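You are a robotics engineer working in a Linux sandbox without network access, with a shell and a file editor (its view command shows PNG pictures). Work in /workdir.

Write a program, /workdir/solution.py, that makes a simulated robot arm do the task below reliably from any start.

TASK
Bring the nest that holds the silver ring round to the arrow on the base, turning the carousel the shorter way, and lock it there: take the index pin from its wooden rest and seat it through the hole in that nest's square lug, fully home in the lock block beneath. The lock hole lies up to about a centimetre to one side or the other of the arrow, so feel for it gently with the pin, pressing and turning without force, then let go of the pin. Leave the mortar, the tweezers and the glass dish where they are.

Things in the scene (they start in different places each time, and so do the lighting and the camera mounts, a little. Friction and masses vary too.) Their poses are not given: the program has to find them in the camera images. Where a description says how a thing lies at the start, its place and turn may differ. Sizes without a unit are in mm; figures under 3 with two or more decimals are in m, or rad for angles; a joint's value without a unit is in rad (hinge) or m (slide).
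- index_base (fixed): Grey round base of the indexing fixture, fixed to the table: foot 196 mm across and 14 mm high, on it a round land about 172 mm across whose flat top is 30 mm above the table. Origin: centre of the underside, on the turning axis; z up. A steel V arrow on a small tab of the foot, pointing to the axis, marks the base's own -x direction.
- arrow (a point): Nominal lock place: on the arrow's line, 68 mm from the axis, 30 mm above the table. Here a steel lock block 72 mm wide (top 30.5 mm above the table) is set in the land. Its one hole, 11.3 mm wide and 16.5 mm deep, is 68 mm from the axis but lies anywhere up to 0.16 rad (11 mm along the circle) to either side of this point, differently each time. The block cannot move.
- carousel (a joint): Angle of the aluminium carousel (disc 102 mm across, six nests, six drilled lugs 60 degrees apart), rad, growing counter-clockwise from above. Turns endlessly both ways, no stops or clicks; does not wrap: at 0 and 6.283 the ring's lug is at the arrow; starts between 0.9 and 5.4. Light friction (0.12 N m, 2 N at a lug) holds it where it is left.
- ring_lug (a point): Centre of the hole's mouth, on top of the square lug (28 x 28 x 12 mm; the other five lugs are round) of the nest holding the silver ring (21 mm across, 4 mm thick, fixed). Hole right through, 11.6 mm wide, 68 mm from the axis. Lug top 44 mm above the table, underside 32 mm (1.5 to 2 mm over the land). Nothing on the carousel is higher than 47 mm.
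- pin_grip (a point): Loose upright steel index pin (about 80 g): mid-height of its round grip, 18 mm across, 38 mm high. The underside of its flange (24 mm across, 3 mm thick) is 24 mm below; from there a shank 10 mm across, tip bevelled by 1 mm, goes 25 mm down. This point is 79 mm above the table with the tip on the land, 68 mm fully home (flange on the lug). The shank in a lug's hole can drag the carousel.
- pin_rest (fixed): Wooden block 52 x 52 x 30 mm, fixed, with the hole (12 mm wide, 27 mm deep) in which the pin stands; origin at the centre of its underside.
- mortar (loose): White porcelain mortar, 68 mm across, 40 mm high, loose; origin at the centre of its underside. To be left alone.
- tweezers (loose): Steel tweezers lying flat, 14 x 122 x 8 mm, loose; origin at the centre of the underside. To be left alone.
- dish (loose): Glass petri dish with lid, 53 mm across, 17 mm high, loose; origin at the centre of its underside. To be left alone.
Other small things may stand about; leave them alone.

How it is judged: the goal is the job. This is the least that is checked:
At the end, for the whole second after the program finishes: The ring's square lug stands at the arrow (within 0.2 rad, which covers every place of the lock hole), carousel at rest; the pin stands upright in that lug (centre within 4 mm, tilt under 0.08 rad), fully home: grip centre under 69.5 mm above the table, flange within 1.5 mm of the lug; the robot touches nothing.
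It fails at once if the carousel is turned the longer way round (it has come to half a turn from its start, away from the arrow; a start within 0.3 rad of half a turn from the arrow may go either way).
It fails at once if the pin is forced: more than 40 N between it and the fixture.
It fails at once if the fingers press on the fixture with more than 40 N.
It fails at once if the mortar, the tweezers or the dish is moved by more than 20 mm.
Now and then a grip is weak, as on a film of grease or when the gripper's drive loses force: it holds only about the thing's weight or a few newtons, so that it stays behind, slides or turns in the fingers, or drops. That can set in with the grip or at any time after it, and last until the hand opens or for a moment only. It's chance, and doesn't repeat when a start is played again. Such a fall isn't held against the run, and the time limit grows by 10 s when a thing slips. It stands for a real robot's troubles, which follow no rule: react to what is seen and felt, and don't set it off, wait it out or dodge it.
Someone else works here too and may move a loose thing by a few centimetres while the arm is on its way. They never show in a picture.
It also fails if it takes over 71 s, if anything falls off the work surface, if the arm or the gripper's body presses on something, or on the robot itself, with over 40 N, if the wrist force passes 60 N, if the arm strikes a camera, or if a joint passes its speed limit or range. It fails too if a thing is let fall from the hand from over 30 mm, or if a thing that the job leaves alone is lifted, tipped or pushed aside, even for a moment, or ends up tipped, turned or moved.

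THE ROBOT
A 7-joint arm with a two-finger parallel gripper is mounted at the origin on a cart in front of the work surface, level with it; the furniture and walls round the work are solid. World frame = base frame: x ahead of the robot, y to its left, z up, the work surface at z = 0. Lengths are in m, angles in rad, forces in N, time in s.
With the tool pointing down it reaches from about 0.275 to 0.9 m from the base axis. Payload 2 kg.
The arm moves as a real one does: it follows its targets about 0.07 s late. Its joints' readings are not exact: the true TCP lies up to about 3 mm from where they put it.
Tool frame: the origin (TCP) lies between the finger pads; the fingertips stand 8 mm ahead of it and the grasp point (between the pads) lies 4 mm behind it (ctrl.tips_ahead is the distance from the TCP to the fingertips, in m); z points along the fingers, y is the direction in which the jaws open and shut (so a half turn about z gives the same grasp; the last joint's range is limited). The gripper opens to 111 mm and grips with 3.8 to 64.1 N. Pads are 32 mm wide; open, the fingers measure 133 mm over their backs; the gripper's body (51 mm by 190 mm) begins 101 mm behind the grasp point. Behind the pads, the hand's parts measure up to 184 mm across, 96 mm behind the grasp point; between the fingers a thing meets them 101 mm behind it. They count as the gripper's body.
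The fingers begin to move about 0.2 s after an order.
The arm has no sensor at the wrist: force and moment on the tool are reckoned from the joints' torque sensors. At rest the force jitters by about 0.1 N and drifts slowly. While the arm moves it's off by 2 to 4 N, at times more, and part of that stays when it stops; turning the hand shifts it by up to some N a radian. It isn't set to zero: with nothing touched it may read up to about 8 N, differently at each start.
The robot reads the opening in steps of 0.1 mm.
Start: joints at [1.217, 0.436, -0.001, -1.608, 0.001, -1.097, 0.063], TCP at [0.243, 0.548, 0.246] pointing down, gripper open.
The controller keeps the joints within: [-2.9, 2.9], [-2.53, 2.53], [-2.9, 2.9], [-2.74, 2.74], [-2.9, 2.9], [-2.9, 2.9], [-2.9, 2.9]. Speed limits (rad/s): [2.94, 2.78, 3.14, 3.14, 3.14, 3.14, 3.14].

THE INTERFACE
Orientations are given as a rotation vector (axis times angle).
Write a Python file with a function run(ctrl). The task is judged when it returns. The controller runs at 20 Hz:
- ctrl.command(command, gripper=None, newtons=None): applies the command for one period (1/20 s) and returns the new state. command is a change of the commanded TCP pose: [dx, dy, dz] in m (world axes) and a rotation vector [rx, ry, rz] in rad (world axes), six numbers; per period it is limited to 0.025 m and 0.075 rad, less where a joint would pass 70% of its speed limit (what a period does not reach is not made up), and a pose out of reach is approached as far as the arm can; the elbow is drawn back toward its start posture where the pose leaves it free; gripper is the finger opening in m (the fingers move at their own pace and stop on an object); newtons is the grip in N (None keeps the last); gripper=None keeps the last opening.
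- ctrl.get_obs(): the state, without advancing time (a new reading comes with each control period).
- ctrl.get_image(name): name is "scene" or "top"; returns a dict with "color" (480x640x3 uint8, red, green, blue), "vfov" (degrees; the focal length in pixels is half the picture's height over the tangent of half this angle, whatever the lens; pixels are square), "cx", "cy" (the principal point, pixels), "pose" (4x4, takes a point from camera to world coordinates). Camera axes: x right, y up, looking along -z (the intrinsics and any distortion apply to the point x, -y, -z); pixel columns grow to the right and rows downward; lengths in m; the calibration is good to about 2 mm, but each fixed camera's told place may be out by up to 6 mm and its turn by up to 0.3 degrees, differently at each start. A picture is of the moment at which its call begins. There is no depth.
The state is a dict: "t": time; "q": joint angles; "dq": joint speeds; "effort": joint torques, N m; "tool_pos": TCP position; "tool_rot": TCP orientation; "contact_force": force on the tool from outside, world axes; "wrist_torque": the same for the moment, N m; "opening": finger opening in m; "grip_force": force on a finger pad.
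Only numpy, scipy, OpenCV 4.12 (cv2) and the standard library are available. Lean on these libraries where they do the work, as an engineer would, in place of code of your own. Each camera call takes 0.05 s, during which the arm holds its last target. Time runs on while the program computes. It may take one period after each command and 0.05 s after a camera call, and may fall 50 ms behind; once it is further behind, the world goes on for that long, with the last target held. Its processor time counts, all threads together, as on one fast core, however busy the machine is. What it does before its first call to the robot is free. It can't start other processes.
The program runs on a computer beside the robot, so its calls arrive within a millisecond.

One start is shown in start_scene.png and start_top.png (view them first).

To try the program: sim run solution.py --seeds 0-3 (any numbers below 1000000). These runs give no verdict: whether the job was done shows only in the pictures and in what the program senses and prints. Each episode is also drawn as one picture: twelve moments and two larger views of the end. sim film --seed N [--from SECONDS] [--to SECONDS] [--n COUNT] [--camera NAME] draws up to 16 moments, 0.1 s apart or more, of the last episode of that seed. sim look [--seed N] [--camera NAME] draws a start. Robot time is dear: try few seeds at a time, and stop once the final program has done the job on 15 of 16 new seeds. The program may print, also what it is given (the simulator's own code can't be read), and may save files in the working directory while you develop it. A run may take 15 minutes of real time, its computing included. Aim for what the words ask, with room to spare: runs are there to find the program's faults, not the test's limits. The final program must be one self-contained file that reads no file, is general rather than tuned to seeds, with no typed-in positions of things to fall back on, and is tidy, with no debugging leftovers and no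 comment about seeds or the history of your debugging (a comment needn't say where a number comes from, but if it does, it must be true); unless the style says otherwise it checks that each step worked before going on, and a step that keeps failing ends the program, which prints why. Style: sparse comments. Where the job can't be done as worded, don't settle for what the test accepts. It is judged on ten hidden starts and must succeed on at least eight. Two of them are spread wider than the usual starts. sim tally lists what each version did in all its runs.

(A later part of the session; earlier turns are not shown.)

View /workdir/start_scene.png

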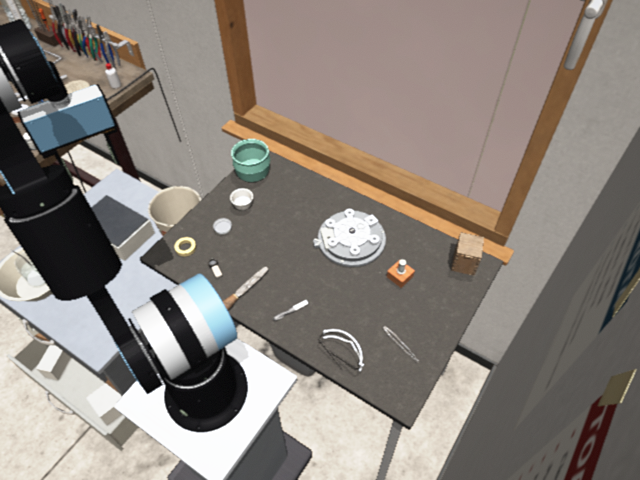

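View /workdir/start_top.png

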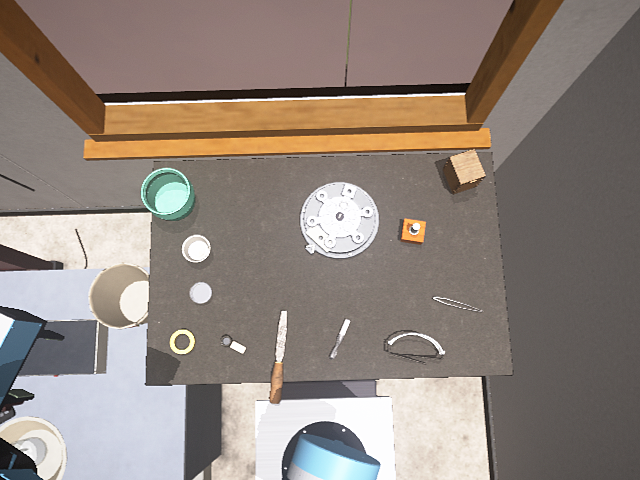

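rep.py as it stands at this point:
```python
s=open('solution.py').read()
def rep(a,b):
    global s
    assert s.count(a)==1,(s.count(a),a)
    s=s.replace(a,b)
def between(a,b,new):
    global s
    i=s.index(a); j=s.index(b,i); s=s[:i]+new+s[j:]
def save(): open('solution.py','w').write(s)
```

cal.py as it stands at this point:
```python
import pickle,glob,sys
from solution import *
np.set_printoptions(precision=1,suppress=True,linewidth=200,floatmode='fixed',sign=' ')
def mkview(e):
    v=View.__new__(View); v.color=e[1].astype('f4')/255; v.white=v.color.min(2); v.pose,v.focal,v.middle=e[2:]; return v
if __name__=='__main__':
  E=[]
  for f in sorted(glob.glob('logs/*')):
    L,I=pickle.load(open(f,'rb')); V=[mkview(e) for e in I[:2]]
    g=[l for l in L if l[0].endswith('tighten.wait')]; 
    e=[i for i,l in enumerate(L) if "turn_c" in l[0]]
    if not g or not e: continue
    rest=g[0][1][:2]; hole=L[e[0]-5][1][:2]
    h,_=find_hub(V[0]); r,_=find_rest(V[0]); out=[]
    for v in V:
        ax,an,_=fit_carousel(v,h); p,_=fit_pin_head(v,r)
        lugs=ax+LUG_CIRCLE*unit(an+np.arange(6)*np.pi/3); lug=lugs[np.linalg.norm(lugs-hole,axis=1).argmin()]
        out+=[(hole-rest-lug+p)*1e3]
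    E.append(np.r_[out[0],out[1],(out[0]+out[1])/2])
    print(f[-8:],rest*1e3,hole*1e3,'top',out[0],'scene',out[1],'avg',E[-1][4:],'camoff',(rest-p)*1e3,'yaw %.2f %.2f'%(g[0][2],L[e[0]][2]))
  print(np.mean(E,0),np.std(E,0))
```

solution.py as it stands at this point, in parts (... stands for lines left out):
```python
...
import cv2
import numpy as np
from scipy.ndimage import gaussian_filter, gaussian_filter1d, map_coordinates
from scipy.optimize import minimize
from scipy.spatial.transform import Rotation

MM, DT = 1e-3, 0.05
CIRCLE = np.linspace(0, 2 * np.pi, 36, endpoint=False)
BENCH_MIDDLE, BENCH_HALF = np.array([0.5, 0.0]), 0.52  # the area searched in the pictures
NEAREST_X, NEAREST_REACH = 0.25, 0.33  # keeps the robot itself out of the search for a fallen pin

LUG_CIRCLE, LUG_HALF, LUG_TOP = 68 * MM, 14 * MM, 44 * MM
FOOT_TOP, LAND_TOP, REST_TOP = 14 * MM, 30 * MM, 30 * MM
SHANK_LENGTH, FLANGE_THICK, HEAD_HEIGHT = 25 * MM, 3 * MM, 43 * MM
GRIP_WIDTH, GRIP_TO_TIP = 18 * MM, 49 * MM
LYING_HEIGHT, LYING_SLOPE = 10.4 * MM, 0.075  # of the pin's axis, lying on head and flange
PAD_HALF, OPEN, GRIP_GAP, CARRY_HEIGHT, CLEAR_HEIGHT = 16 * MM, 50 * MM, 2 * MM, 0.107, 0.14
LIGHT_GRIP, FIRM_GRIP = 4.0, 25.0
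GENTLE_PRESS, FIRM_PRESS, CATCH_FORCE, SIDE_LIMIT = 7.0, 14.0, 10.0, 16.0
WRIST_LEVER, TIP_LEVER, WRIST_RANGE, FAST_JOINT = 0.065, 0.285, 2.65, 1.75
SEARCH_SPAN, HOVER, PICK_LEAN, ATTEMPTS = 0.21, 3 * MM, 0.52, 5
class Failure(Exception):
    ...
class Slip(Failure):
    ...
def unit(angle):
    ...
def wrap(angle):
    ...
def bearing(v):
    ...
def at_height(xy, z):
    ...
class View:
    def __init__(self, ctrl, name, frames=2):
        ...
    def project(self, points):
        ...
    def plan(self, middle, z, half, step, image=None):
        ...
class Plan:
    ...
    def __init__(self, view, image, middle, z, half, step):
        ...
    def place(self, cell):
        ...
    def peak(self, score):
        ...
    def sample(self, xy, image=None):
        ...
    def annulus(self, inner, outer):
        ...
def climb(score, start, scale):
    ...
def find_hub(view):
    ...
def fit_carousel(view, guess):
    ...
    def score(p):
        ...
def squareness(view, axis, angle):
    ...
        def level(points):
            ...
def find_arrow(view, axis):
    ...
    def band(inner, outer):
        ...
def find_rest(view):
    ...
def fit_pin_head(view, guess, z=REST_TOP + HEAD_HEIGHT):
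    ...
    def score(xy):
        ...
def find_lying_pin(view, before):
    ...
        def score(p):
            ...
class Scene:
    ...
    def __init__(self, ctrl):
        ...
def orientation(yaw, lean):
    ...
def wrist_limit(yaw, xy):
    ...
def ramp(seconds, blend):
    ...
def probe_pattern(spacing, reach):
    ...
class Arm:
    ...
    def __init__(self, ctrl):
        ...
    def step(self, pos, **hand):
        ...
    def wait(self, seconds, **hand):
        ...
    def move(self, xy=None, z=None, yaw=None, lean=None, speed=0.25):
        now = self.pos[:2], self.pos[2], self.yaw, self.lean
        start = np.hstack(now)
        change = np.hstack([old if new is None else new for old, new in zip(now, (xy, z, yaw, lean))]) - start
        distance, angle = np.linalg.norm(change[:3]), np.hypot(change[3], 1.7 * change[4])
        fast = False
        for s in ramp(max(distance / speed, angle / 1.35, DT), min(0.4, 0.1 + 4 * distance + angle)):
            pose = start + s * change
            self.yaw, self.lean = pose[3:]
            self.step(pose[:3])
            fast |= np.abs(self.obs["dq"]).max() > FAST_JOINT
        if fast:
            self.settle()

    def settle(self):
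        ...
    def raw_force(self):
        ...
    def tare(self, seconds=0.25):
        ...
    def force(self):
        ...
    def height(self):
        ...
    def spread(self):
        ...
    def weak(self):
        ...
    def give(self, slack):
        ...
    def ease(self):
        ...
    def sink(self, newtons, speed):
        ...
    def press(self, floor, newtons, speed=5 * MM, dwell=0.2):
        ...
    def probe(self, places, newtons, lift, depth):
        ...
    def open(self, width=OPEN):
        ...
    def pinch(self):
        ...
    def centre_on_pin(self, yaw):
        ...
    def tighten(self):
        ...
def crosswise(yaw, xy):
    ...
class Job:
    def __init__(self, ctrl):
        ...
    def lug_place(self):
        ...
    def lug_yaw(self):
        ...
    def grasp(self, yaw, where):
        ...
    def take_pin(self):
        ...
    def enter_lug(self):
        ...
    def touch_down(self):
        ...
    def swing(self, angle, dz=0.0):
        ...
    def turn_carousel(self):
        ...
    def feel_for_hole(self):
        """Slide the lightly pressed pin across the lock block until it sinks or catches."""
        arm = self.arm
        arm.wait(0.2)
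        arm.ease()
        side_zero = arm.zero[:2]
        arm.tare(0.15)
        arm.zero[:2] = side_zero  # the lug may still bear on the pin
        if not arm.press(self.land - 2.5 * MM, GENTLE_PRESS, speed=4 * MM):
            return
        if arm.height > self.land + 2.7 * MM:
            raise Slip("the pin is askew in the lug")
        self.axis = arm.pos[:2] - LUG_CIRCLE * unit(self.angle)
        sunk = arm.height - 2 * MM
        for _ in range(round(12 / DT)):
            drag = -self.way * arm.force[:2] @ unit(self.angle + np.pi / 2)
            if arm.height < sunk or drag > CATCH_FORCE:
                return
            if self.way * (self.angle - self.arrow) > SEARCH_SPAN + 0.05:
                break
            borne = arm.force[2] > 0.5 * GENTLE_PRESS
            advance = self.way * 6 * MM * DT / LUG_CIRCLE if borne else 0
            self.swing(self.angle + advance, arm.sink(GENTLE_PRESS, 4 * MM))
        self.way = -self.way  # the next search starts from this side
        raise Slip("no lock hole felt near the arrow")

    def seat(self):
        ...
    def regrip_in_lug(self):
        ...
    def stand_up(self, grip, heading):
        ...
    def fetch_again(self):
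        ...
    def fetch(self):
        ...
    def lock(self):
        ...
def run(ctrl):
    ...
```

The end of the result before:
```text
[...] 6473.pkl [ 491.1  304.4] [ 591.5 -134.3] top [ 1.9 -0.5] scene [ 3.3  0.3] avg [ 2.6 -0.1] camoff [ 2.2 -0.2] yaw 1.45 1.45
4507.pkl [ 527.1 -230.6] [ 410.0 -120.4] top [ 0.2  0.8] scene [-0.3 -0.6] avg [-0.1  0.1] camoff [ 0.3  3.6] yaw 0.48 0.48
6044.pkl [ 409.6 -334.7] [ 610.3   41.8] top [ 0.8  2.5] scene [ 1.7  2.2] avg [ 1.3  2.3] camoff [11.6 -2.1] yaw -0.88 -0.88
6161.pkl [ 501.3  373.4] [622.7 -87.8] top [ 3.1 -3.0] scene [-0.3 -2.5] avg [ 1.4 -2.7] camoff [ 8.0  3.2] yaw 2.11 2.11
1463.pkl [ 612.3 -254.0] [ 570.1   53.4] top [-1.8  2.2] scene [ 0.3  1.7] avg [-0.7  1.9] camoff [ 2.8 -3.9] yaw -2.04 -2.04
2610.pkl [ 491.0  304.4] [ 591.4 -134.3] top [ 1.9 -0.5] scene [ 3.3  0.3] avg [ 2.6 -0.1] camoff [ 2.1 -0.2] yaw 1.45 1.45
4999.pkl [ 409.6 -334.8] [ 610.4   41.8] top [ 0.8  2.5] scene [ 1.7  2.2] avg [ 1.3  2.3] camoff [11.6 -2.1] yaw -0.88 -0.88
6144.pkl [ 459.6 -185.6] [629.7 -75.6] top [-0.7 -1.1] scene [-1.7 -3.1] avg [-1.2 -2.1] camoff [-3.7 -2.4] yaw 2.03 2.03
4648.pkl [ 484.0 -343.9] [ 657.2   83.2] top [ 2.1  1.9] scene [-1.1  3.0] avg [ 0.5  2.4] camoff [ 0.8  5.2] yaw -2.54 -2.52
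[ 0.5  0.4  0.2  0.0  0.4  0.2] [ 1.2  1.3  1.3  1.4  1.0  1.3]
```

```bash
cd /workdir; python3 - <<'E'
from rep import *
rep('''            if self.way * (self.angle - self.arrow) > SEARCH_SPAN + 0.05:''','''            if self.way * wrap(bearing(arm.obs["tool_pos"][:2] - self.axis) - self.arrow) > SEARCH_SPAN + 0.03:''')
rep('''        fast = False
''','''        reach = min(NEAREST_REACH, np.linalg.norm(start[:2]), np.linalg.norm((start + change)[:2]))
        fast = False
''')
rep('''            self.yaw, self.lean = pose[3:]
''','''            pose[:2] *= max(1, reach / np.linalg.norm(pose[:2]))
            self.yaw, self.lean = pose[3:]
''')
rep("# keeps the robot itself out of the search for a fallen pin","# anything nearer is too close to the robot itself")
save()
E
sed -n '1,32p;150,700p' solution.py; awk 'length>115' solution.py
```

```text
"""Turn the carousel's ring nest to the arrow, dragging it with the index pin, and lock it there."""
import cv2
import numpy as np
from scipy.ndimage import gaussian_filter, gaussian_filter1d, map_coordinates
from scipy.optimize import minimize
from scipy.spatial.transform import Rotation

MM, DT = 1e-3, 0.05
CIRCLE = np.linspace(0, 2 * np.pi, 36, endpoint=False)
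BENCH_MIDDLE, BENCH_HALF = np.array([0.5, 0.0]), 0.52  # the area searched in the pictures
NEAREST_X, NEAREST_REACH = 0.25, 0.33  # anything nearer is too close to the robot itself

LUG_CIRCLE, LUG_HALF, LUG_TOP = 68 * MM, 14 * MM, 44 * MM
FOOT_TOP, LAND_TOP, REST_TOP = 14 * MM, 30 * MM, 30 * MM
SHANK_LENGTH, FLANGE_THICK, HEAD_HEIGHT = 25 * MM, 3 * MM, 43 * MM
GRIP_WIDTH, GRIP_TO_TIP = 18 * MM, 49 * MM
LYING_HEIGHT, LYING_SLOPE = 10.4 * MM, 0.075  # of the pin's axis, lying on head and flange

PAD_HALF, OPEN, GRIP_GAP, CARRY_HEIGHT, CLEAR_HEIGHT = 16 * MM, 50 * MM, 2 * MM, 0.107, 0.14
LIGHT_GRIP, FIRM_GRIP = 4.0, 25.0
GENTLE_PRESS, FIRM_PRESS, CATCH_FORCE, SIDE_LIMIT = 7.0, 14.0, 10.0, 16.0
WRIST_LEVER, TIP_LEVER, WRIST_RANGE, FAST_JOINT = 0.065, 0.285, 2.65, 1.75
SEARCH_SPAN, HOVER, PICK_LEAN, ATTEMPTS = 0.21, 3 * MM, 0.52, 5


class Failure(Exception):
    pass


class Slip(Failure):
    """A step went wrong in a way that a fresh grip may mend."""

        ring = np.median(level(nest + 4 * MM * unit(CIRCLE))) - level(nest + 10 * MM * unit(CIRCLE))
        scores.append([np.sort(corners)[:12].mean(), ring.mean()])
    return np.array(scores)


def find_arrow(view, axis):
    """Bearing of the bright tab that sticks out of the foot."""
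    plan = view.plan(axis, FOOT_TOP, 0.14, MM)
    angles = np.radians(np.arange(0, 360, 0.5))

    def band(inner, outer):
        radii = np.arange(inner, outer)[:, None, None] * MM
        return plan.sample(axis + radii * unit(angles)).mean(0)

    tab = band(103, 112) - band(123, 130)
    score = gaussian_filter1d(tab, 8, mode="wrap") - gaussian_filter1d(tab, 24, mode="wrap")
    return angles[score.argmax()], score.max()


def find_rest(view):
    """Rough place of the orange block that has the pin's bright head over its middle."""
    red, _, blue = np.moveaxis(view.color, -1, 0)
    orange = np.clip(2 * (red - blue) / (red + 0.15) - 0.3, 0, 1)
    wood = view.plan(BENCH_MIDDLE, REST_TOP, BENCH_HALF, 2 * MM, orange)
    head = view.plan(BENCH_MIDDLE, REST_TOP + HEAD_HEIGHT, BENCH_HALF, 2 * MM)
    block = wood.annulus(15 * MM, 25 * MM) - wood.annulus(42 * MM, 52 * MM)
    bright = head.annulus(0, 8 * MM) - head.annulus(11 * MM, 17 * MM)
    return wood.peak(np.minimum(block, bright))


def fit_pin_head(view, guess, z=REST_TOP + HEAD_HEIGHT):
    plan = view.plan(guess, z, 0.04, MM)
    blob = plan.annulus(0, 8 * MM) - plan.annulus(11 * MM, 15 * MM)
    blob[np.hypot(*(np.indices(blob.shape) - len(blob) // 2)) > 25] = -1
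    rays = unit(CIRCLE)

    def score(xy):
        step = plan.sample(xy + 7 * MM * rays) - plan.sample(xy + 11 * MM * rays)
        return np.sqrt(np.maximum(step, 0) + 0.01).mean()

    return climb(score, plan.peak(blob)[0], MM)


def find_lying_pin(view, before):
    """Grip centre and head-to-tip bearing of a pin-shaped bright patch that is new on the bench."""
    new = np.clip(view.white - before.white, 0, 0.3)
    coarse = view.plan(BENCH_MIDDLE, LYING_HEIGHT, BENCH_HALF, 2 * MM, new)
    blobs = coarse.annulus(0, 8 * MM) - coarse.annulus(30 * MM, 45 * MM)
    along, across = np.mgrid[-27:58:1.5, -19.5:20:1.5].reshape(2, -1) * MM
    radius = np.select([along < -19 * MM, along < 21 * MM, along < 24 * MM, along < GRIP_TO_TIP],
                       [-1, 9 * MM, 12 * MM, 5 * MM], -1)
    shape = np.clip((radius - abs(across)) / (3 * MM) + 0.5, 0, 1)
    shape = (shape - shape.mean()) / np.linalg.norm(shape - shape.mean())
    places = coarse.place(np.moveaxis(np.indices(blobs.shape), 0, -1))
    blobs[(places[..., 0] < NEAREST_X) | (np.linalg.norm(places, axis=-1) < NEAREST_REACH)] = -1
    fits = []
    for _ in range(3):
        spot, _ = coarse.peak(blobs)
        blobs[np.linalg.norm(places - spot, axis=-1) < 50 * MM] = -1
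        plan = view.plan(spot, LYING_HEIGHT, 0.1, MM, new)

        def score(p):
            seen = plan.sample(p[:2] + np.outer(along, unit(p[2])) + np.outer(across, unit(p[2] + np.pi / 2)))
            return seen @ shape / (np.linalg.norm(seen - seen.mean()) + 0.3)

        starts = [np.append(spot + d * unit(a), a) for a in CIRCLE for d in (-12 * MM, 0, 8 * MM)]
        start = max(starts, key=score)
        flipped = np.append(start[:2] + 30 * MM * unit(start[2]), start[2] + np.pi)
        fits += [climb(score, p, np.array([3 * MM, 3 * MM, 0.1])) for p in (start, flipped)]
    p, quality = max(fits, key=lambda fit: fit[1])
    return p[:2], p[2], quality


class Scene:
    """The fixture and the pin's rest as both cameras see them, with the arm out of the way."""

    def __init__(self, ctrl):
        self.top, side = View(ctrl, "top"), View(ctrl, "scene")
        hub, quality = find_hub(self.top)
        axis, angle, fit = fit_carousel(self.top, hub)
        if quality < 0.12 or fit < 0.45:
            raise Failure("the carousel is not to be seen")
        self.arrow, quality = find_arrow(self.top, axis)
        if quality < 0.06:
            raise Failure("the arrow is not to be seen")
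        rest, found = find_rest(self.top)
        head, quality = fit_pin_head(self.top, rest)
        self.pin_in_rest = found > 0.35 and quality > 0.6
        self.top_pin = head
        evidence = squareness(self.top, axis, angle).sum(1)

        axis2, angle2, fit2 = fit_carousel(side, axis)
        head2, quality2 = fit_pin_head(side, head + axis2 - axis)
        twist = wrap(6 * (angle2 - angle)) / 6
        if fit2 > 0.5 and abs(twist) < 0.04:
            evidence += squareness(side, axis2, angle + twist)[:, 1]
            angle += twist / 2
            if quality2 > 0.45 and np.linalg.norm(head2 - head - axis2 + axis) < 7 * MM:
                axis, head = (axis + axis2) / 2, (head + head2) / 2
        self.axis, self.pin = axis, head
        self.lug = angle + evidence.argmax() * np.pi / 3


# ---------------------------------------------------------------- arm

def orientation(yaw, lean):
    """Tool down with its x axis at the bearing yaw, then the fingers leant toward that bearing."""
    return Rotation.from_euler("xyz", [np.pi, -lean, yaw])


def wrist_limit(yaw, xy):
    return np.clip(yaw, bearing(xy) - WRIST_RANGE, bearing(xy) + WRIST_RANGE)


def ramp(seconds, blend):
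    """Progress from 0 to 1 for each period: constant speed, eased in and out."""
    ease = np.hanning(round(blend / DT) + 2)[1:-1]
    speed = np.convolve(np.ones(int(np.ceil(seconds / DT))), ease)
    return np.cumsum(speed) / speed.sum()


def probe_pattern(spacing, reach):
    """Hexagonal grid round the origin (left out), nearest first."""
    i, j = np.mgrid[-4:5, -4:5].reshape(2, -1)
    points = spacing * np.column_stack([i + j / 2, j * np.sqrt(3) / 2])
    distance = np.round(np.linalg.norm(points, axis=1), 6)
    order = np.lexsort([bearing(points.T), distance])[1:]
    return points[order[distance[order] <= reach]]


class Arm:
    """Keeps the commanded pose and the force's zero."""

    def __init__(self, ctrl):
        self.ctrl, self.obs = ctrl, ctrl.get_obs()
        self.pos = np.array(self.obs["tool_pos"])
        self.turn = Rotation.from_rotvec(self.obs["tool_rot"])
        self.yaw, self.lean = bearing(self.turn.as_matrix()[:, 0]), 0.0
        self.hand_bias = 0j  # the part of the sideways error that turns with the hand
        self.zero = self.raw_force()
        self.holding = False

    def step(self, pos, **hand):
        turn = orientation(self.yaw, self.lean)
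        change = np.append(pos - self.pos, (turn * self.turn.inv()).as_rotvec())
        self.pos, self.turn = np.array(pos), turn
        self.obs = self.ctrl.command(change, **hand)
        if self.holding and self.spread < -3 * MM:
            raise Slip("the pin has left the fingers")

    def wait(self, seconds, **hand):
        for _ in range(round(seconds / DT)):
            self.step(self.pos, **hand)

    def move(self, xy=None, z=None, yaw=None, lean=None, speed=0.25):
        now = self.pos[:2], self.pos[2], self.yaw, self.lean
        start = np.hstack(now)
        change = np.hstack([old if new is None else new for old, new in zip(now, (xy, z, yaw, lean))]) - start
        distance, angle = np.linalg.norm(change[:3]), np.hypot(change[3], 1.7 * change[4])
        reach = min(NEAREST_REACH, np.linalg.norm(start[:2]), np.linalg.norm((start + change)[:2]))
        fast = False
        for s in ramp(max(distance / speed, angle / 1.35, DT), min(0.4, 0.1 + 4 * distance + angle)):
            pose = start + s * change
            pose[:2] *= max(1, reach / np.linalg.norm(pose[:2]))
            self.yaw, self.lean = pose[3:]
            self.step(pose[:3])
            fast |= np.abs(self.obs["dq"]).max() > FAST_JOINT
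        if fast:
            self.settle()

    def settle(self):
        """Make up what a joint's speed limit may have cut from a move."""
        for _ in range(3):
            self.wait(0.6)
            turn = Rotation.from_rotvec(self.obs["tool_rot"])
            change = np.append(self.pos - self.obs["tool_pos"], (self.turn * turn.inv()).as_rotvec())
            if np.linalg.norm(change[:3]) < 2 * MM and np.linalg.norm(change[3:]) < 0.02:
                return
            for share in np.diff(ramp(0.5, 0.2), prepend=0):
                self.obs = self.ctrl.command(share * change)
        raise Failure("the arm does not reach its pose")

    def raw_force(self):
        # The force's error acts as if at the wrist, so the moment about that point is nearly free of it.
        f, m = self.obs["contact_force"], self.obs["wrist_torque"]
        side = (np.array([-m[1], m[0]]) - WRIST_LEVER * f[:2]) / (TIP_LEVER - WRIST_LEVER)
        bias = self.hand_bias * np.exp(1j * self.yaw)
        return np.append(side - [bias.real, bias.imag], f[2])

    def tare(self, seconds=0.25):
        readings = []
        for _ in range(round(seconds / DT)):
            self.step(self.pos)
            readings.append(self.raw_force())
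        self.zero = np.mean(readings[-3:], 0)

    @property
    def force(self):
        return self.raw_force() - self.zero

    @property
    def height(self):
        return self.obs["tool_pos"][2]

    @property
    def spread(self):
        """How much wider the fingers stand than the pin's grip."""
        return self.obs["opening"] - GRIP_WIDTH

    @property
    def weak(self):
        return self.obs["grip_force"] < 0.5 * FIRM_GRIP

    def give(self, slack):
        """One period's sideways step that eases the sideways force."""
        side = self.force[:2]
        size = np.linalg.norm(side)
        return side / max(size, slack) * min(0.1 * max(size - slack, 0), 0.6) * MM

    def ease(self):
        for _ in range(round(1 / DT)):
            self.step(self.pos + np.append(self.give(0.5), 0))
            if np.linalg.norm(self.force[:2]) < 1.2:
                return

    def sink(self, newtons, speed):
        """One period's vertical step toward pressing with the given force."""
        push = self.force[2]
        if push < 0.5 * newtons:
            return -speed * DT
        return np.clip((push - newtons) * 0.002 * MM * newtons, -speed * DT, 0.4 * MM)

    def press(self, floor, newtons, speed=5 * MM, dwell=0.2):
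        """Sink, yielding sideways; True if stopped by something above the floor."""
        heights, n = [], round(dwell / DT)
        for _ in range(round(10 / DT)):
            if self.height <= floor:
                return False
            heights = heights + [self.height] if self.force[2] > 0.7 * newtons else []
            if len(heights) >= n and heights[-n] - heights[-1] < 0.15 * MM:
                return True
            if self.holding and self.spread > 2 * MM and self.force[2] > 2:
                return True  # the flange is prising the fingers apart
            aside = np.zeros(2) if self.lean else self.give(0.8 + 0.12 * max(self.force[2], 0))
            self.step(self.pos + np.append(aside, self.sink(newtons, speed)))
        raise Failure("the hand does not go down")

    def probe(self, places, newtons, lift, depth):
        """The tip has landed beside a hole: try the places in turn until it sinks by the depth."""
        top, hover = self.height, self.pos[2] + lift
        for place in places:
            self.move(z=hover)
            self.move(place)
            self.tare(0.15)
            if not self.press(top - depth, newtons):
                return True
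        return False

    def open(self, width=OPEN):
        self.holding = False
        self.wait(0.35, gripper=width, newtons=FIRM_GRIP)
        for _ in range(round(1 / DT)):
            if self.obs["opening"] > width - 8 * MM:
                return
            self.wait(DT)
        raise Failure("the hand does not open")

    def pinch(self):
        """Close lightly on the standing pin and let it draw the hand to the middle of its hole."""
        start, jaws = self.pos[:2].copy(), unit(self.yaw + np.pi / 2)
        self.wait(0.45, gripper=0, newtons=LIGHT_GRIP)
        for _ in range(round(2 / DT)):
            if abs(self.force[:2] @ jaws) < 0.8 and self.spread < 1.5 * MM:
                break
            self.step(self.pos + np.append(jaws * (self.give(0.2) @ jaws), 0))
        drawn = (self.pos[:2] - start) @ jaws
        self.move(self.pos[:2] + jaws * np.clip(3 * drawn, -0.4 * MM, 0.4 * MM))
        if abs(self.spread) > 3 * MM:
            raise Slip("the fingers do not close on the pin")

    def centre_on_pin(self, yaw):
        """Two pinches, the second after a quarter turn to the given yaw, centre the pin both ways."""
        self.tare(0.3)
        first_yaw, first_zero = self.yaw, self.zero
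        self.pinch()
        self.open()
        self.move(yaw=yaw)
        self.tare(0.3)
        self.hand_bias += complex(*(self.zero - first_zero)[:2]) / (np.exp(1j * yaw) - np.exp(1j * first_yaw))
        self.tare(0.15)
        self.pinch()

    def tighten(self):
        self.holding = True
        self.wait(0.25, newtons=FIRM_GRIP)
        if self.weak:
            raise Slip("the grip is weak")


def crosswise(yaw, xy):
    return yaw - np.copysign(np.pi / 2, yaw - bearing(xy))


# ---------------------------------------------------------------- job

class Job:
    def __init__(self, ctrl):
        self.ctrl = ctrl
        self.scene = scene = Scene(ctrl)
        if not scene.pin_in_rest:
            raise Failure("the pin is not to be seen in its rest")
        self.arm = Arm(ctrl)
        self.lookout = self.arm.pos[:2], self.arm.pos[2], self.arm.yaw
        self.axis, self.rest, self.angle = scene.axis, scene.pin, scene.lug
        self.arrow = scene.lug + wrap(scene.arrow - scene.lug)
        self.way = np.sign(self.arrow - self.angle)
        # The jaws stay along the lug circle, so the pin is dragged by a pad and not by friction.
        middle = (self.angle + self.arrow) / 2 - bearing(self.axis)
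        self.yaw_offset = -np.pi * np.round(middle / np.pi)
        # From the pin's tip up to the TCP, with the fingertips on the flange.
        self.hang = SHANK_LENGTH + FLANGE_THICK + ctrl.tips_ahead
        self.land = None  # TCP height with the tip on the land, once felt
        self.pin_at = None  # "rest" or "lug" while the pin is known to be in that hole

    def lug_place(self):
        return self.axis + LUG_CIRCLE * unit(self.angle)

    def lug_yaw(self):
        return wrist_limit(self.angle + self.yaw_offset, self.lug_place())

    def grasp(self, yaw, where):
        self.pin_at = None
        self.arm.centre_on_pin(yaw)
        self.pin_at = where
        self.arm.tighten()

    def take_pin(self):
        arm = self.arm
        yaw = wrist_limit(self.lug_yaw(), self.rest)
        arm.wait(DT, gripper=OPEN)
        arm.move(self.rest, CARRY_HEIGHT + 10 * MM, crosswise(yaw, self.rest), speed=0.35)
        arm.move(z=REST_TOP - SHANK_LENGTH + self.hang + GRIP_GAP, speed=0.15)
        self.grasp(yaw, "rest")
        # The pin's felt place shows the cameras' offset, which the fixture shares.
        self.rest = arm.pos[:2].copy()
        self.axis = self.scene.axis + self.rest - self.scene.pin
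        arm.move(z=CARRY_HEIGHT, speed=0.12)
        self.pin_at = None

    def enter_lug(self):
        arm = self.arm
        lug, top = self.lug_place(), LUG_TOP + self.hang
        arm.move(lug, yaw=self.lug_yaw())
        # In a light grip the pin slides back until its flange meets the fingertips,
        # so heights stay true even if it has crept down on the way.
        arm.wait(DT, newtons=None if arm.weak else LIGHT_GRIP)
        arm.tare(0.15)
        arm.move(z=top + GRIP_GAP + 3 * MM, speed=0.06)
        if arm.force[2] < 3:
            arm.tare()
        if arm.press(top - 7 * MM, FIRM_PRESS, speed=6 * MM):
            arm.wait(DT, newtons=FIRM_GRIP)
            if not arm.probe(lug + probe_pattern(2.6 * MM, 7 * MM), GENTLE_PRESS, 3.3 * MM, 2.5 * MM):
                raise Failure("the pin does not find the lug's hole")
        self.pin_at = "lug"
        self.touch_down()

    def touch_down(self):
        """With the pin in the lug, find the land (or the lock hole) below and fix the axis from here."""
        arm = self.arm
        nominal = LAND_TOP + self.hang - MM
        arm.wait(DT, newtons=LIGHT_GRIP)
        if self.land is None:
            if not arm.press(nominal - 6 * MM, FIRM_PRESS, speed=6 * MM) or arm.height > nominal + 5 * MM:
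                raise Slip("the pin does not reach the land")
            self.land = arm.height
        elif not arm.press(self.land - 2 * MM, FIRM_PRESS, speed=6 * MM):
            return
        else:
            self.angle += wrap(bearing(arm.pos[:2] - self.axis) - self.angle)
        arm.wait(DT, newtons=FIRM_GRIP)
        arm.move(z=self.land + HOVER)
        self.axis = arm.pos[:2] - LUG_CIRCLE * unit(self.angle)

    def swing(self, angle, dz=0.0):
        """One period along the lug circle, whose axis shifts to ease any radial force."""
        arm = self.arm
        if np.linalg.norm(arm.force[:2]) > SIDE_LIMIT:
            raise Slip("the carousel resists")
        if arm.weak or arm.spread > 3 * MM:
            raise Slip("the grip has given way")
        out = unit(self.angle)
        radial = arm.force[:2] @ out
        self.axis = self.axis + out * np.clip(0.06 * (radial - np.clip(radial, -0.8, 0.8)), -0.4, 0.4) * MM
        self.angle = angle
        arm.yaw = self.lug_yaw()
        arm.step(np.append(self.lug_place(), arm.pos[2] + dz))

    def turn_carousel(self):
        start, end = self.angle, self.arrow - self.way * SEARCH_SPAN
        for s in ramp(abs(end - start) * LUG_CIRCLE / 0.045 + DT, 0.6):
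            self.swing(start + s * (end - start))

    def feel_for_hole(self):
        """Slide the lightly pressed pin across the lock block until it sinks or catches."""
        arm = self.arm
        arm.wait(0.2)
        arm.ease()
        side_zero = arm.zero[:2]
        arm.tare(0.15)
        arm.zero[:2] = side_zero  # the lug may still bear on the pin
        if not arm.press(self.land - 2.5 * MM, GENTLE_PRESS, speed=4 * MM):
            return
        if arm.height > self.land + 2.7 * MM:
            raise Slip("the pin is askew in the lug")
        self.axis = arm.pos[:2] - LUG_CIRCLE * unit(self.angle)
        sunk = arm.height - 2 * MM
        for _ in range(round(12 / DT)):
            drag = -self.way * arm.force[:2] @ unit(self.angle + np.pi / 2)
            if arm.height < sunk or drag > CATCH_FORCE:
                return
            if self.way * wrap(bearing(arm.obs["tool_pos"][:2] - self.axis) - self.arrow) > SEARCH_SPAN + 0.03:
                break
            borne = arm.force[2] > 0.5 * GENTLE_PRESS
            advance = self.way * 6 * MM * DT / LUG_CIRCLE if borne else 0
            self.swing(self.angle + advance, arm.sink(GENTLE_PRESS, 4 * MM))
        self.way = -self.way  # the next search starts from this side
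        raise Slip("no lock hole felt near the arrow")

    def seat(self):
        arm = self.arm
        home = self.land - (LAND_TOP + SHANK_LENGTH - LUG_TOP)
        arm.ease()
        arm.wait(DT, newtons=LIGHT_GRIP)
        arm.press(home + 2 * MM, FIRM_PRESS, speed=8 * MM, dwell=0.5)
        stopped = arm.press(home - 4 * MM, FIRM_PRESS, speed=3 * MM, dwell=0.3)
        if not stopped or arm.height > home + 1.5 * MM:
            raise Slip("the pin does not go home")
        arm.move(z=arm.pos[2] + 0.3 * MM)
        arm.open()
        arm.move(z=CLEAR_HEIGHT, speed=0.12)

    def regrip_in_lug(self):
        arm = self.arm
        level = (self.land or LAND_TOP + self.hang) + GRIP_GAP + MM
        yaw = self.lug_yaw()
        arm.move(z=level + 12 * MM, speed=0.12)
        arm.move(yaw=crosswise(yaw, arm.pos))
        arm.tare()
        if arm.press(level, GENTLE_PRESS, speed=12 * MM, dwell=DT):
            raise Failure("something is in the fingers' way at the lug")
        self.grasp(yaw, "lug")
        self.touch_down()

    def stand_up(self, grip, heading):
        """Pick the lying pin up with the hand leaning one way; leaning the other, stand it in its rest."""
        arm = self.arm
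        yaw = bearing(grip) + wrap(2 * (heading - bearing(grip))) / 2
        sense = np.sign(np.cos(heading - yaw))
        corner = self.ctrl.tips_ahead * np.cos(PICK_LEAN) + PAD_HALF * np.sin(PICK_LEAN)
        arm.wait(DT, gripper=34 * MM)
        arm.move(grip - 2 * MM * unit(heading), CLEAR_HEIGHT, yaw, speed=0.4)
        arm.move(z=70 * MM, lean=sense * PICK_LEAN)
        arm.tare(0.3)
        arm.press(corner + 7 * MM, 6, speed=0.04, dwell=DT)
        arm.tare(0.15)
        if not arm.press(corner - 5 * MM, 5, dwell=0.1) or arm.height > corner + 5 * MM:
            raise Failure("the fingers cannot get down beside the fallen pin")
        table = arm.height - corner
        arm.move(z=arm.pos[2] + 2 * MM)
        arm.wait(0.45, gripper=0, newtons=LIGHT_GRIP)
        if abs(arm.spread) > 2 * MM:
            raise Slip("the fingers do not close on the fallen pin")
        arm.tighten()
        tip = np.append((GRIP_TO_TIP + 2 * MM) * unit(heading),
                        table + LYING_HEIGHT + LYING_SLOPE * GRIP_TO_TIP - arm.height)
        tip = arm.turn.inv().apply(tip)

        # The hand ends up on the side of the rest that faces the middle of the bench.
        side = bearing(self.rest) - np.copysign(np.pi / 2, self.rest[1])
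        yaw = bearing(self.rest) + wrap(side + (sense < 0) * np.pi - bearing(self.rest))
        lean = sense * (PICK_LEAN - np.pi / 2 - LYING_SLOPE)
        over = at_height(self.rest, REST_TOP) - orientation(yaw, lean).apply(tip)
        arm.move(z=CLEAR_HEIGHT, lean=0)
        arm.move(over[:2], yaw=yaw)
        arm.move(z=over[2] + 25 * MM, lean=lean)
        arm.move(z=over[2] + 4 * MM, speed=0.05)
        arm.tare(0.4)
        if arm.press(over[2] - 8 * MM, 4, speed=8 * MM):
            head, quality = fit_pin_head(View(self.ctrl, "top"), self.scene.top_pin,
                                         REST_TOP + SHANK_LENGTH + HEAD_HEIGHT)
            miss = head - self.scene.top_pin
            aim = over[:2] - (miss if quality > 0.65 and np.linalg.norm(miss) < 10 * MM else 0)
            if not arm.probe([aim, *(aim + probe_pattern(3 * MM, 6 * MM))], 4, 3 * MM, 5 * MM):
                raise Failure("the fallen pin does not go back into its rest")
        arm.press(over[2] - 13 * MM, 4, speed=15 * MM)
        arm.open(40 * MM)
        arm.move(z=CARRY_HEIGHT + 10 * MM, speed=0.15)
        arm.move(lean=0)

    def fetch_again(self):
        """Let go, find the pin wherever it is now, and bring it into the lug with a fresh grip."""
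        arm = self.arm
        here = np.array(arm.obs["tool_pos"][:2])
        arm.open()
        if self.pin_at == "lug":
            arm.move(here)
            return self.regrip_in_lug()
        if self.pin_at == "rest":
            return self.fetch()
        arm.move(z=CLEAR_HEIGHT)
        arm.move(lean=0)
        arm.move(*self.lookout, speed=0.4)
        scene = Scene(self.ctrl)
        self.angle += wrap(scene.lug - self.angle)
        if not (scene.pin_in_rest and np.linalg.norm(scene.top_pin - self.scene.top_pin) < 6 * MM):
            grip, heading, quality = find_lying_pin(scene.top, self.scene.top)
            if quality < 0.77:
                arm.move(self.lug_place(), CLEAR_HEIGHT, crosswise(self.lug_yaw(), self.lug_place()), speed=0.4)
                try:
                    return self.regrip_in_lug()
                except Slip:
                    if self.pin_at:
                        raise
                    raise Failure("the pin is not in its rest, in the lug or free on the bench") from None
            self.stand_up(grip + self.rest - self.scene.top_pin, heading)
        self.fetch()

    def fetch(self):
        self.take_pin()
        self.enter_lug()

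    def lock(self):
        for attempt in range(ATTEMPTS):
            try:
                (self.fetch_again if attempt else self.fetch)()
                if self.arm.pos[2] > self.land:
                    self.turn_carousel()
                    self.feel_for_hole()
                return self.seat()
            except Slip as reason:
                print(f"at {self.arm.obs['t']:.1f} s: {reason}")
        raise Failure(f"{ATTEMPTS} attempts have failed")


def run(ctrl):
    try:
        Job(ctrl).lock()
        print("the carousel is locked")
    except Failure as reason:
        print("stopped:", reason)
```

```bash
cd /workdir; python3 - <<'E'
from rep import *
rep("tab = band(103, 112) - band(123, 130)","tab = np.maximum(band(103, 112) - band(123, 130), 0)")
between("PAD_HALF, OPEN","\n\nclass Failure",'''PAD_HALF, OPEN = 16 * MM, 50 * MM
GRIP_GAP = 2 * MM  # fingertips over the flange
CARRY_HEIGHT, CLEAR_HEIGHT = 0.107, 0.14
HOVER = 3 * MM  # pin tip over the land while dragging
SEARCH_SPAN = 0.21  # rad to either side of the arrow
PICK_LEAN = 0.52
WRIST_RANGE, FAST_JOINT = 2.65, 1.75
WRIST_LEVER, TIP_LEVER = 0.065, 0.285  # lever arms of the force's error and of the pin's tip

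LIGHT_GRIP, FIRM_GRIP = 4.0, 25.0
GENTLE_PRESS, FIRM_PRESS = 7.0, 14.0
CATCH_FORCE, SIDE_LIMIT = 10.0, 16.0
ATTEMPTS = 5
''')
rep('''def crosswise(yaw, xy):
    return yaw - np.copysign(np.pi / 2, yaw - bearing(xy))


''','')
rep('''def ramp(''','''def crosswise(yaw, xy):
    """The yaw a quarter turn away, toward the middle of the wrist's range."""
    return yaw - np.copysign(np.pi / 2, yaw - bearing(xy))


def ramp(''')
save()
E
python3 -c "
import pickle,glob,numpy as np
from cal import *
seen=set()
for f in sorted(glob.glob('logs/*')):
  L,I=pickle.load(open(f,'rb')); v=mkview(I[0]); k=round(v.pose[0,3],5)
  if k in seen: continue
  seen.add(k); h,hq=find_hub(v); ax,an,q=fit_carousel(v,h); a,aq=find_arrow(v,ax); e=np.sort(squareness(v,ax,an).sum(1))
  S=[l for l in L if l[0].endswith('seat.move')]
  print('hub %.2f fit %.2f arrow %.2f q %.2f rest %.2f square margin %.2f'%(hq,q,a,aq,find_rest(v)[1],e[-1]-e[-2]), 'hole-arrow %.2f'%wrap(bearing(S[0][1][:2]-ax)-a) if S else '')
"
sim run solution.py --seeds 100-107 | grep -v "printed\|drawn"
```

```text
hub 0.48 fit 0.78 arrow 3.33 q 0.24 rest 0.64 square margin 0.41 hole-arrow -0.10
hub 0.33 fit 0.70 arrow 2.84 q 0.21 rest 0.59 square margin 0.16 hole-arrow -0.17
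hub 0.41 fit 0.78 arrow 2.49 q 0.23 rest 0.61 square margin 0.29 hole-arrow -0.00
hub 0.41 fit 0.71 arrow 2.62 q 0.22 rest 0.66 square margin 0.36 hole-arrow -0.14
hub 0.40 fit 0.71 arrow 2.13 q 0.22 rest 0.64 square margin 0.20 hole-arrow -0.13
hub 0.40 fit 0.82 arrow 3.80 q 0.23 rest 0.65 square margin 0.39 hole-arrow 0.04
hub 0.39 fit 0.66 arrow 3.83 q 0.22 rest 0.64 square margin 0.27 hole-arrow -0.07
hub 0.48 fit 0.94 arrow 2.02 q 0.16 rest 0.65 square margin 0.35 
hub 0.37 fit 0.64 arrow 2.38 q 0.24 rest 0.67 square margin 0.23 hole-arrow 0.06
hub 0.40 fit 0.75 arrow 2.57 q 0.21 rest 0.61 square margin 0.36 hole-arrow -0.11
hub 0.48 fit 0.78 arrow 4.01 q 0.20 rest 0.65 square margin 0.43 hole-arrow -0.01
hub 0.42 fit 0.90 arrow 4.21 q 0.18 rest 0.64 square margin 0.57 hole-arrow 0.12
hub 0.30 fit 0.63 arrow 2.05 q 0.18 rest 0.60 square margin 0.26 
hub 0.47 fit 0.95 arrow 2.16 q 0.22 rest 0.65 square margin 0.30 hole-arrow 0.07
hub 0.45 fit 0.76 arrow 1.98 q 0.23 rest 0.63 square margin 0.50 hole-arrow 0.16
hub 0.43 fit 0.75 arrow 2.30 q 0.17 rest 0.54 square margin 0.39 hole-arrow -0.07
hub 0.44 fit 0.78 arrow 2.78 q 0.24 rest 0.65 square margin 0.32 hole-arrow -0.03
hub 0.43 fit 0.79 arrow 2.83 q 0.22 rest 0.68 square margin 0.31 hole-arrow -0.07
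hub 0.44 fit 0.70 arrow 2.14 q 0.21 rest 0.58 square margin 0.39 hole-arrow -0.01
hub 0.44 fit 0.78 arrow 2.09 q 0.17 rest 0.65 square margin 0.42 hole-arrow 0.06
hub 0.42 fit 0.84 arrow 2.16 q 0.19 rest 0.59 square margin 0.45 hole-arrow 0.15
hub 0.43 fit 0.93 arrow 3.19 q 0.19 rest 0.58 square margin 0.36 hole-arrow -0.14
seed 100: ran (37.43 s, 0.43 s of it while the program computed)
  peaks (forces smoothed over 0.04 s; joint_speed as a share of its limit): {'wrist_N': 12.63, 'joint_speed': 0.34}
    the carousel is locked
seed 101: ran (28.05 s, 0.35 s of it while the program computed)
  peaks (forces smoothed over 0.04 s; joint_speed as a share of its limit): {'wrist_N': 14.61, 'joint_speed': 0.36}
    the carousel is locked
seed 102: ran (26.95 s, 0.3 s of it while the program computed)
  peaks (forces smoothed over 0.04 s; joint_speed as a share of its limit): {'wrist_N': 13.95, 'joint_speed': 0.34}
    the carousel is locked
seed 103: ran (37.78 s, 0.42 s of it while the program computed)
  peaks (forces smoothed over 0.04 s; joint_speed as a share of its limit): {'wrist_N': 15.96, 'joint_speed': 0.35}
    the carousel is locked
seed 104: ran (34.4 s, 0.4 s of it while the program computed)
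  peaks (forces smoothed over 0.04 s; joint_speed as a share of its limit): {'wrist_N': 18.07, 'joint_speed': 0.36}
    the carousel is locked
seed 105: ran (27.62 s, 0.37 s of it while the program computed)
  peaks (forces smoothed over 0.04 s; joint_speed as a share of its limit): {'wrist_N': 19.24, 'joint_speed': 0.35}
    the carousel is locked
seed 106: ran (26.4 s, 0.45 s of it while the program computed)
  peaks (forces smoothed over 0.04 s; joint_speed as a share of its limit): {'wrist_N': 19.24, 'joint_speed': 0.36}
    the carousel is locked
seed 107: ran (29.52 s, 0.32 s of it while the program computed)
  peaks (forces smoothed over 0.04 s; joint_speed as a share of its limit): {'wrist_N': 12.97, 'joint_speed': 0.35}
    the carousel is locked
8 run
```

```bash
cd /workdir; sim run solution.py --seeds 108-115 | grep -v "printed\|drawn"; sim tally | tail -2; python3 -c "
import cv2,glob,numpy as np,os
R=[]
for s in range(100,116):
  a=cv2.imread(max(glob.glob('pics/film_*_%d.png'%s),key=os.path.getmtime)); R.append(cv2.resize(a[835:965,835:985],None,fx=3,fy=3,interpolation=cv2.INTER_CUBIC))
cv2.imwrite('z.png',np.vstack([np.hstack(R[i:i+4]) for i in range(0,16,4)]))"
```

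View /workdir/z.png

```text
seed 108: ran (29.01 s, 0.26 s of it while the program computed)
  peaks (forces smoothed over 0.04 s; joint_speed as a share of its limit): {'wrist_N': 15.29, 'joint_speed': 0.35}
    the carousel is locked
seed 109: ran (29.59 s, 0.39 s of it while the program computed)
  peaks (forces smoothed over 0.04 s; joint_speed as a share of its limit): {'wrist_N': 17.82, 'joint_speed': 0.35}
    the carousel is locked
seed 110: ran (37.74 s, 1.04 s of it while the program computed)
  peaks (forces smoothed over 0.04 s; joint_speed as a share of its limit): {'wrist_N': 13.05, 'joint_speed': 0.36}
    the carousel is locked
seed 111: ran (34.31 s, 0.36 s of it while the program computed)
  peaks (forces smoothed over 0.04 s; joint_speed as a share of its limit): {'wrist_N': 13.19, 'joint_speed': 0.36}
    the carousel is locked
seed 112: ran (27.51 s, 0.76 s of it while the program computed)
  peaks (forces smoothed over 0.04 s; joint_speed as a share of its limit): {'wrist_N': 15.74, 'joint_speed': 0.34}
    the carousel is locked
seed 113: ran (34.38 s, 0.57 s of it while the program computed)
  peaks (forces smoothed over 0.04 s; joint_speed as a share of its limit): {'wrist_N': 19.54, 'joint_speed': 0.35}
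    at 14.4 s: the grip has given way
    the carousel is locked
seed 114: ran (32.57 s, 0.28 s of it while the program computed)
  peaks (forces smoothed over 0.04 s; joint_speed as a share of its limit): {'wrist_N': 17.71, 'joint_speed': 0.37}
    the carousel is locked
seed 115: ran (37.35 s, 0.35 s of it while the program computed)
  peaks (forces smoothed over 0.04 s; joint_speed as a share of its limit): {'wrist_N': 17.38, 'joint_speed': 0.36}
    at 8.8 s: the grip is weak
    the carousel is locked
8 run
version 17, dev.py: 6 runs, on seeds 0,4,17,19-21; peak wrist force 17 N, highest fall 0 mm, largest shift of a thing to be left alone 0 mm
version 18, solution.py as it stands: 16 runs, on seeds 100-115; peak wrist force 20 N, highest fall 0 mm, largest shift of a thing to be left alone 0 mm
```

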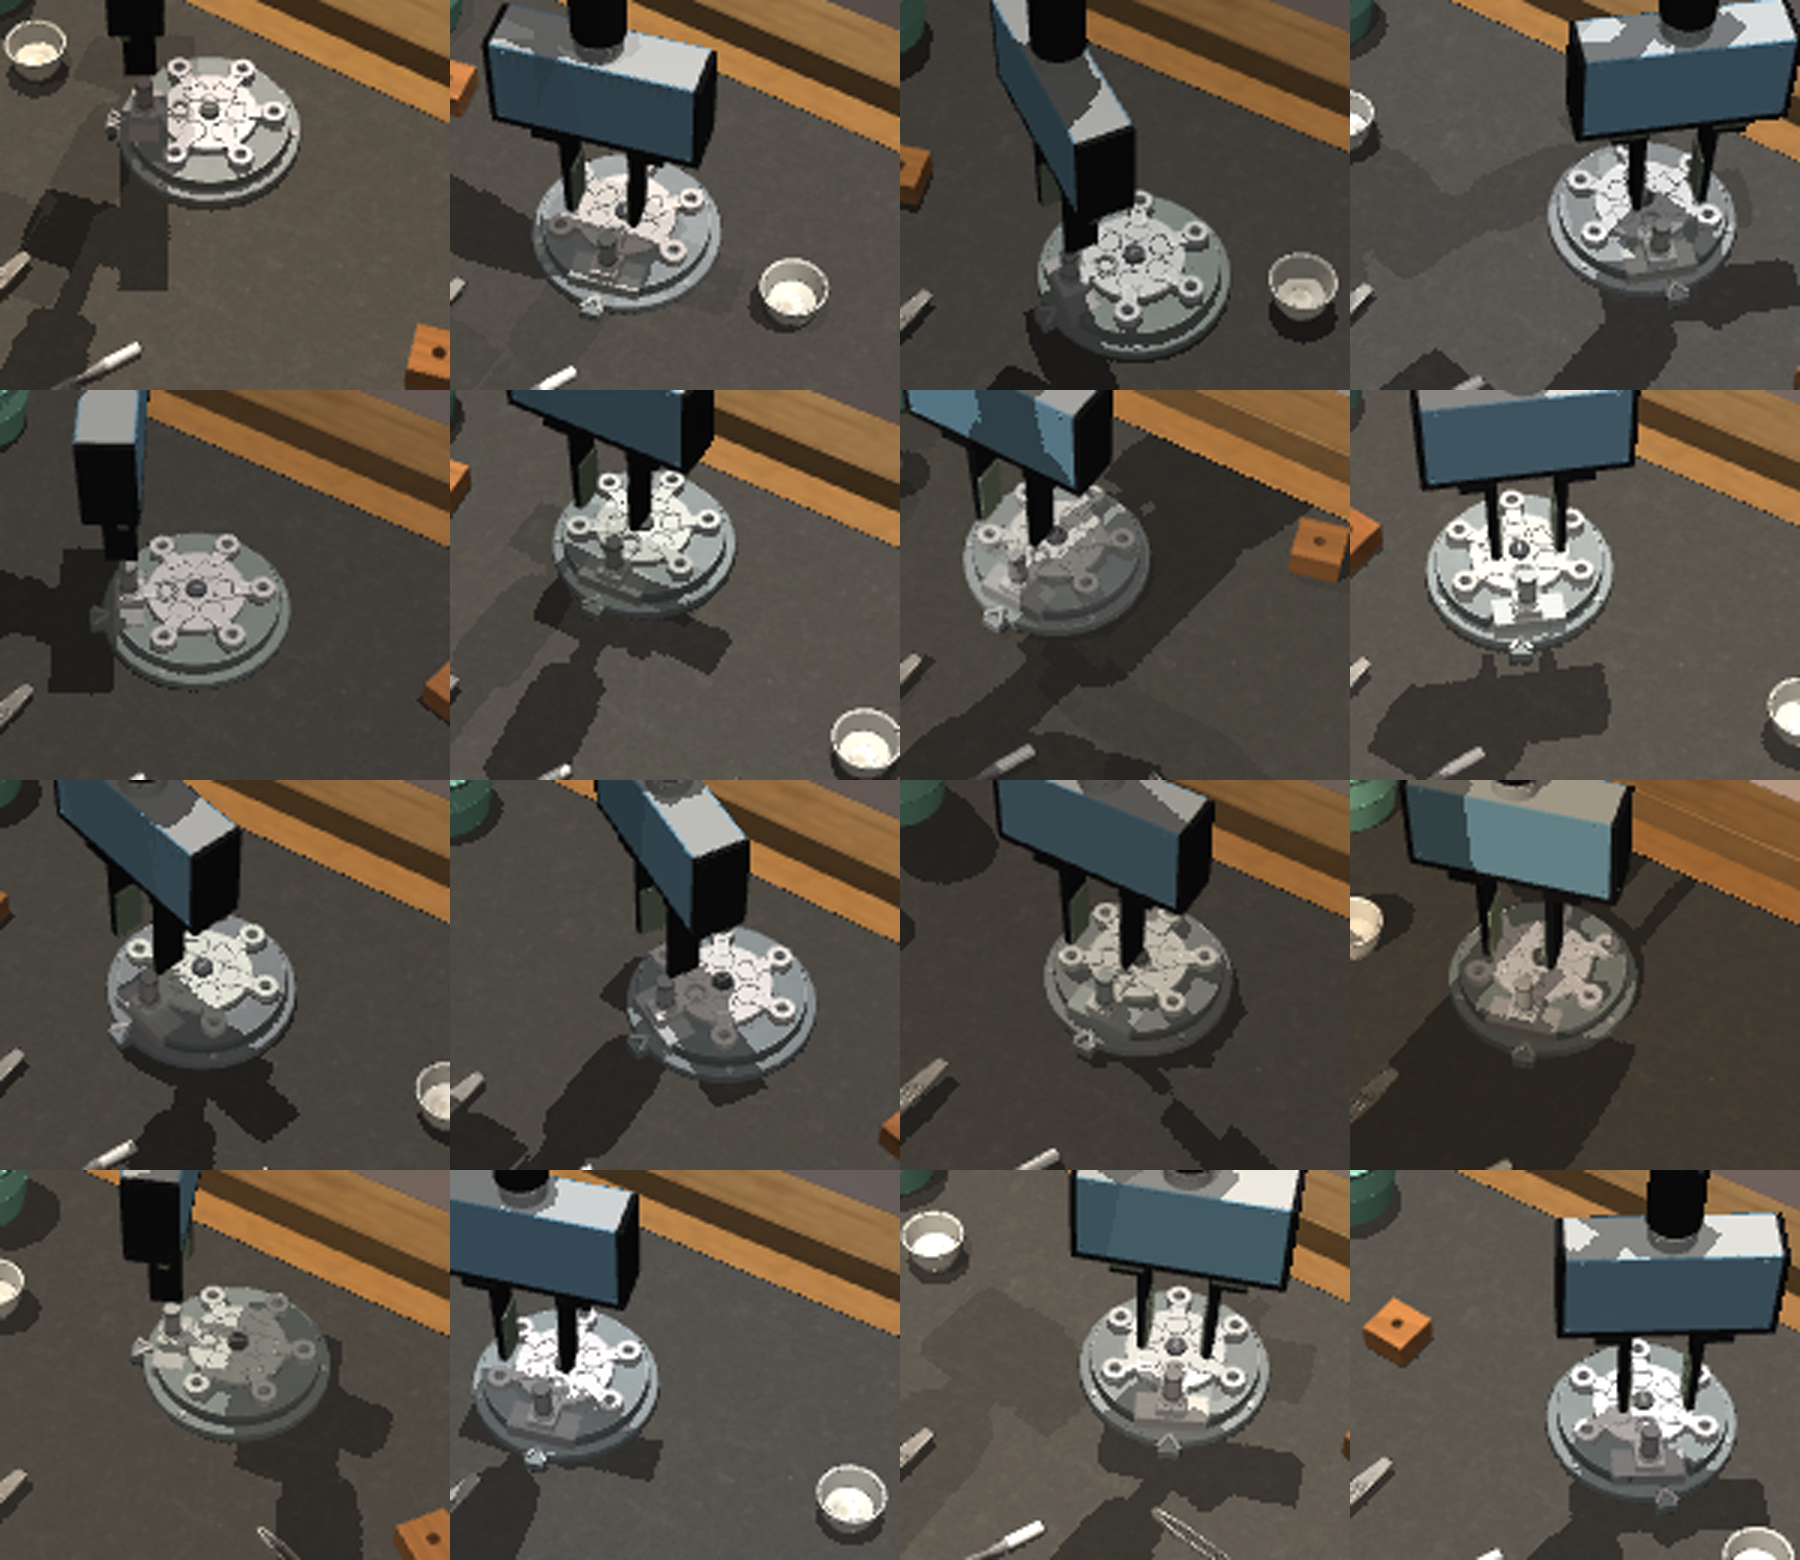

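```bash
cd /workdir; mkdir -p scratch; for f in *; do case $f in solution.py|start_*.png|pics|scratch) ;; *) mv $f scratch/;; esac; done; ls; sim tally | tail -1
```

```text
pics
scratch
solution.py
start_scene.png
start_top.png
version 18, solution.py as it stands: 16 runs, on seeds 100-115; peak wrist force 20 N, highest fall 0 mm, largest shift of a thing to be left alone 0 mm
```

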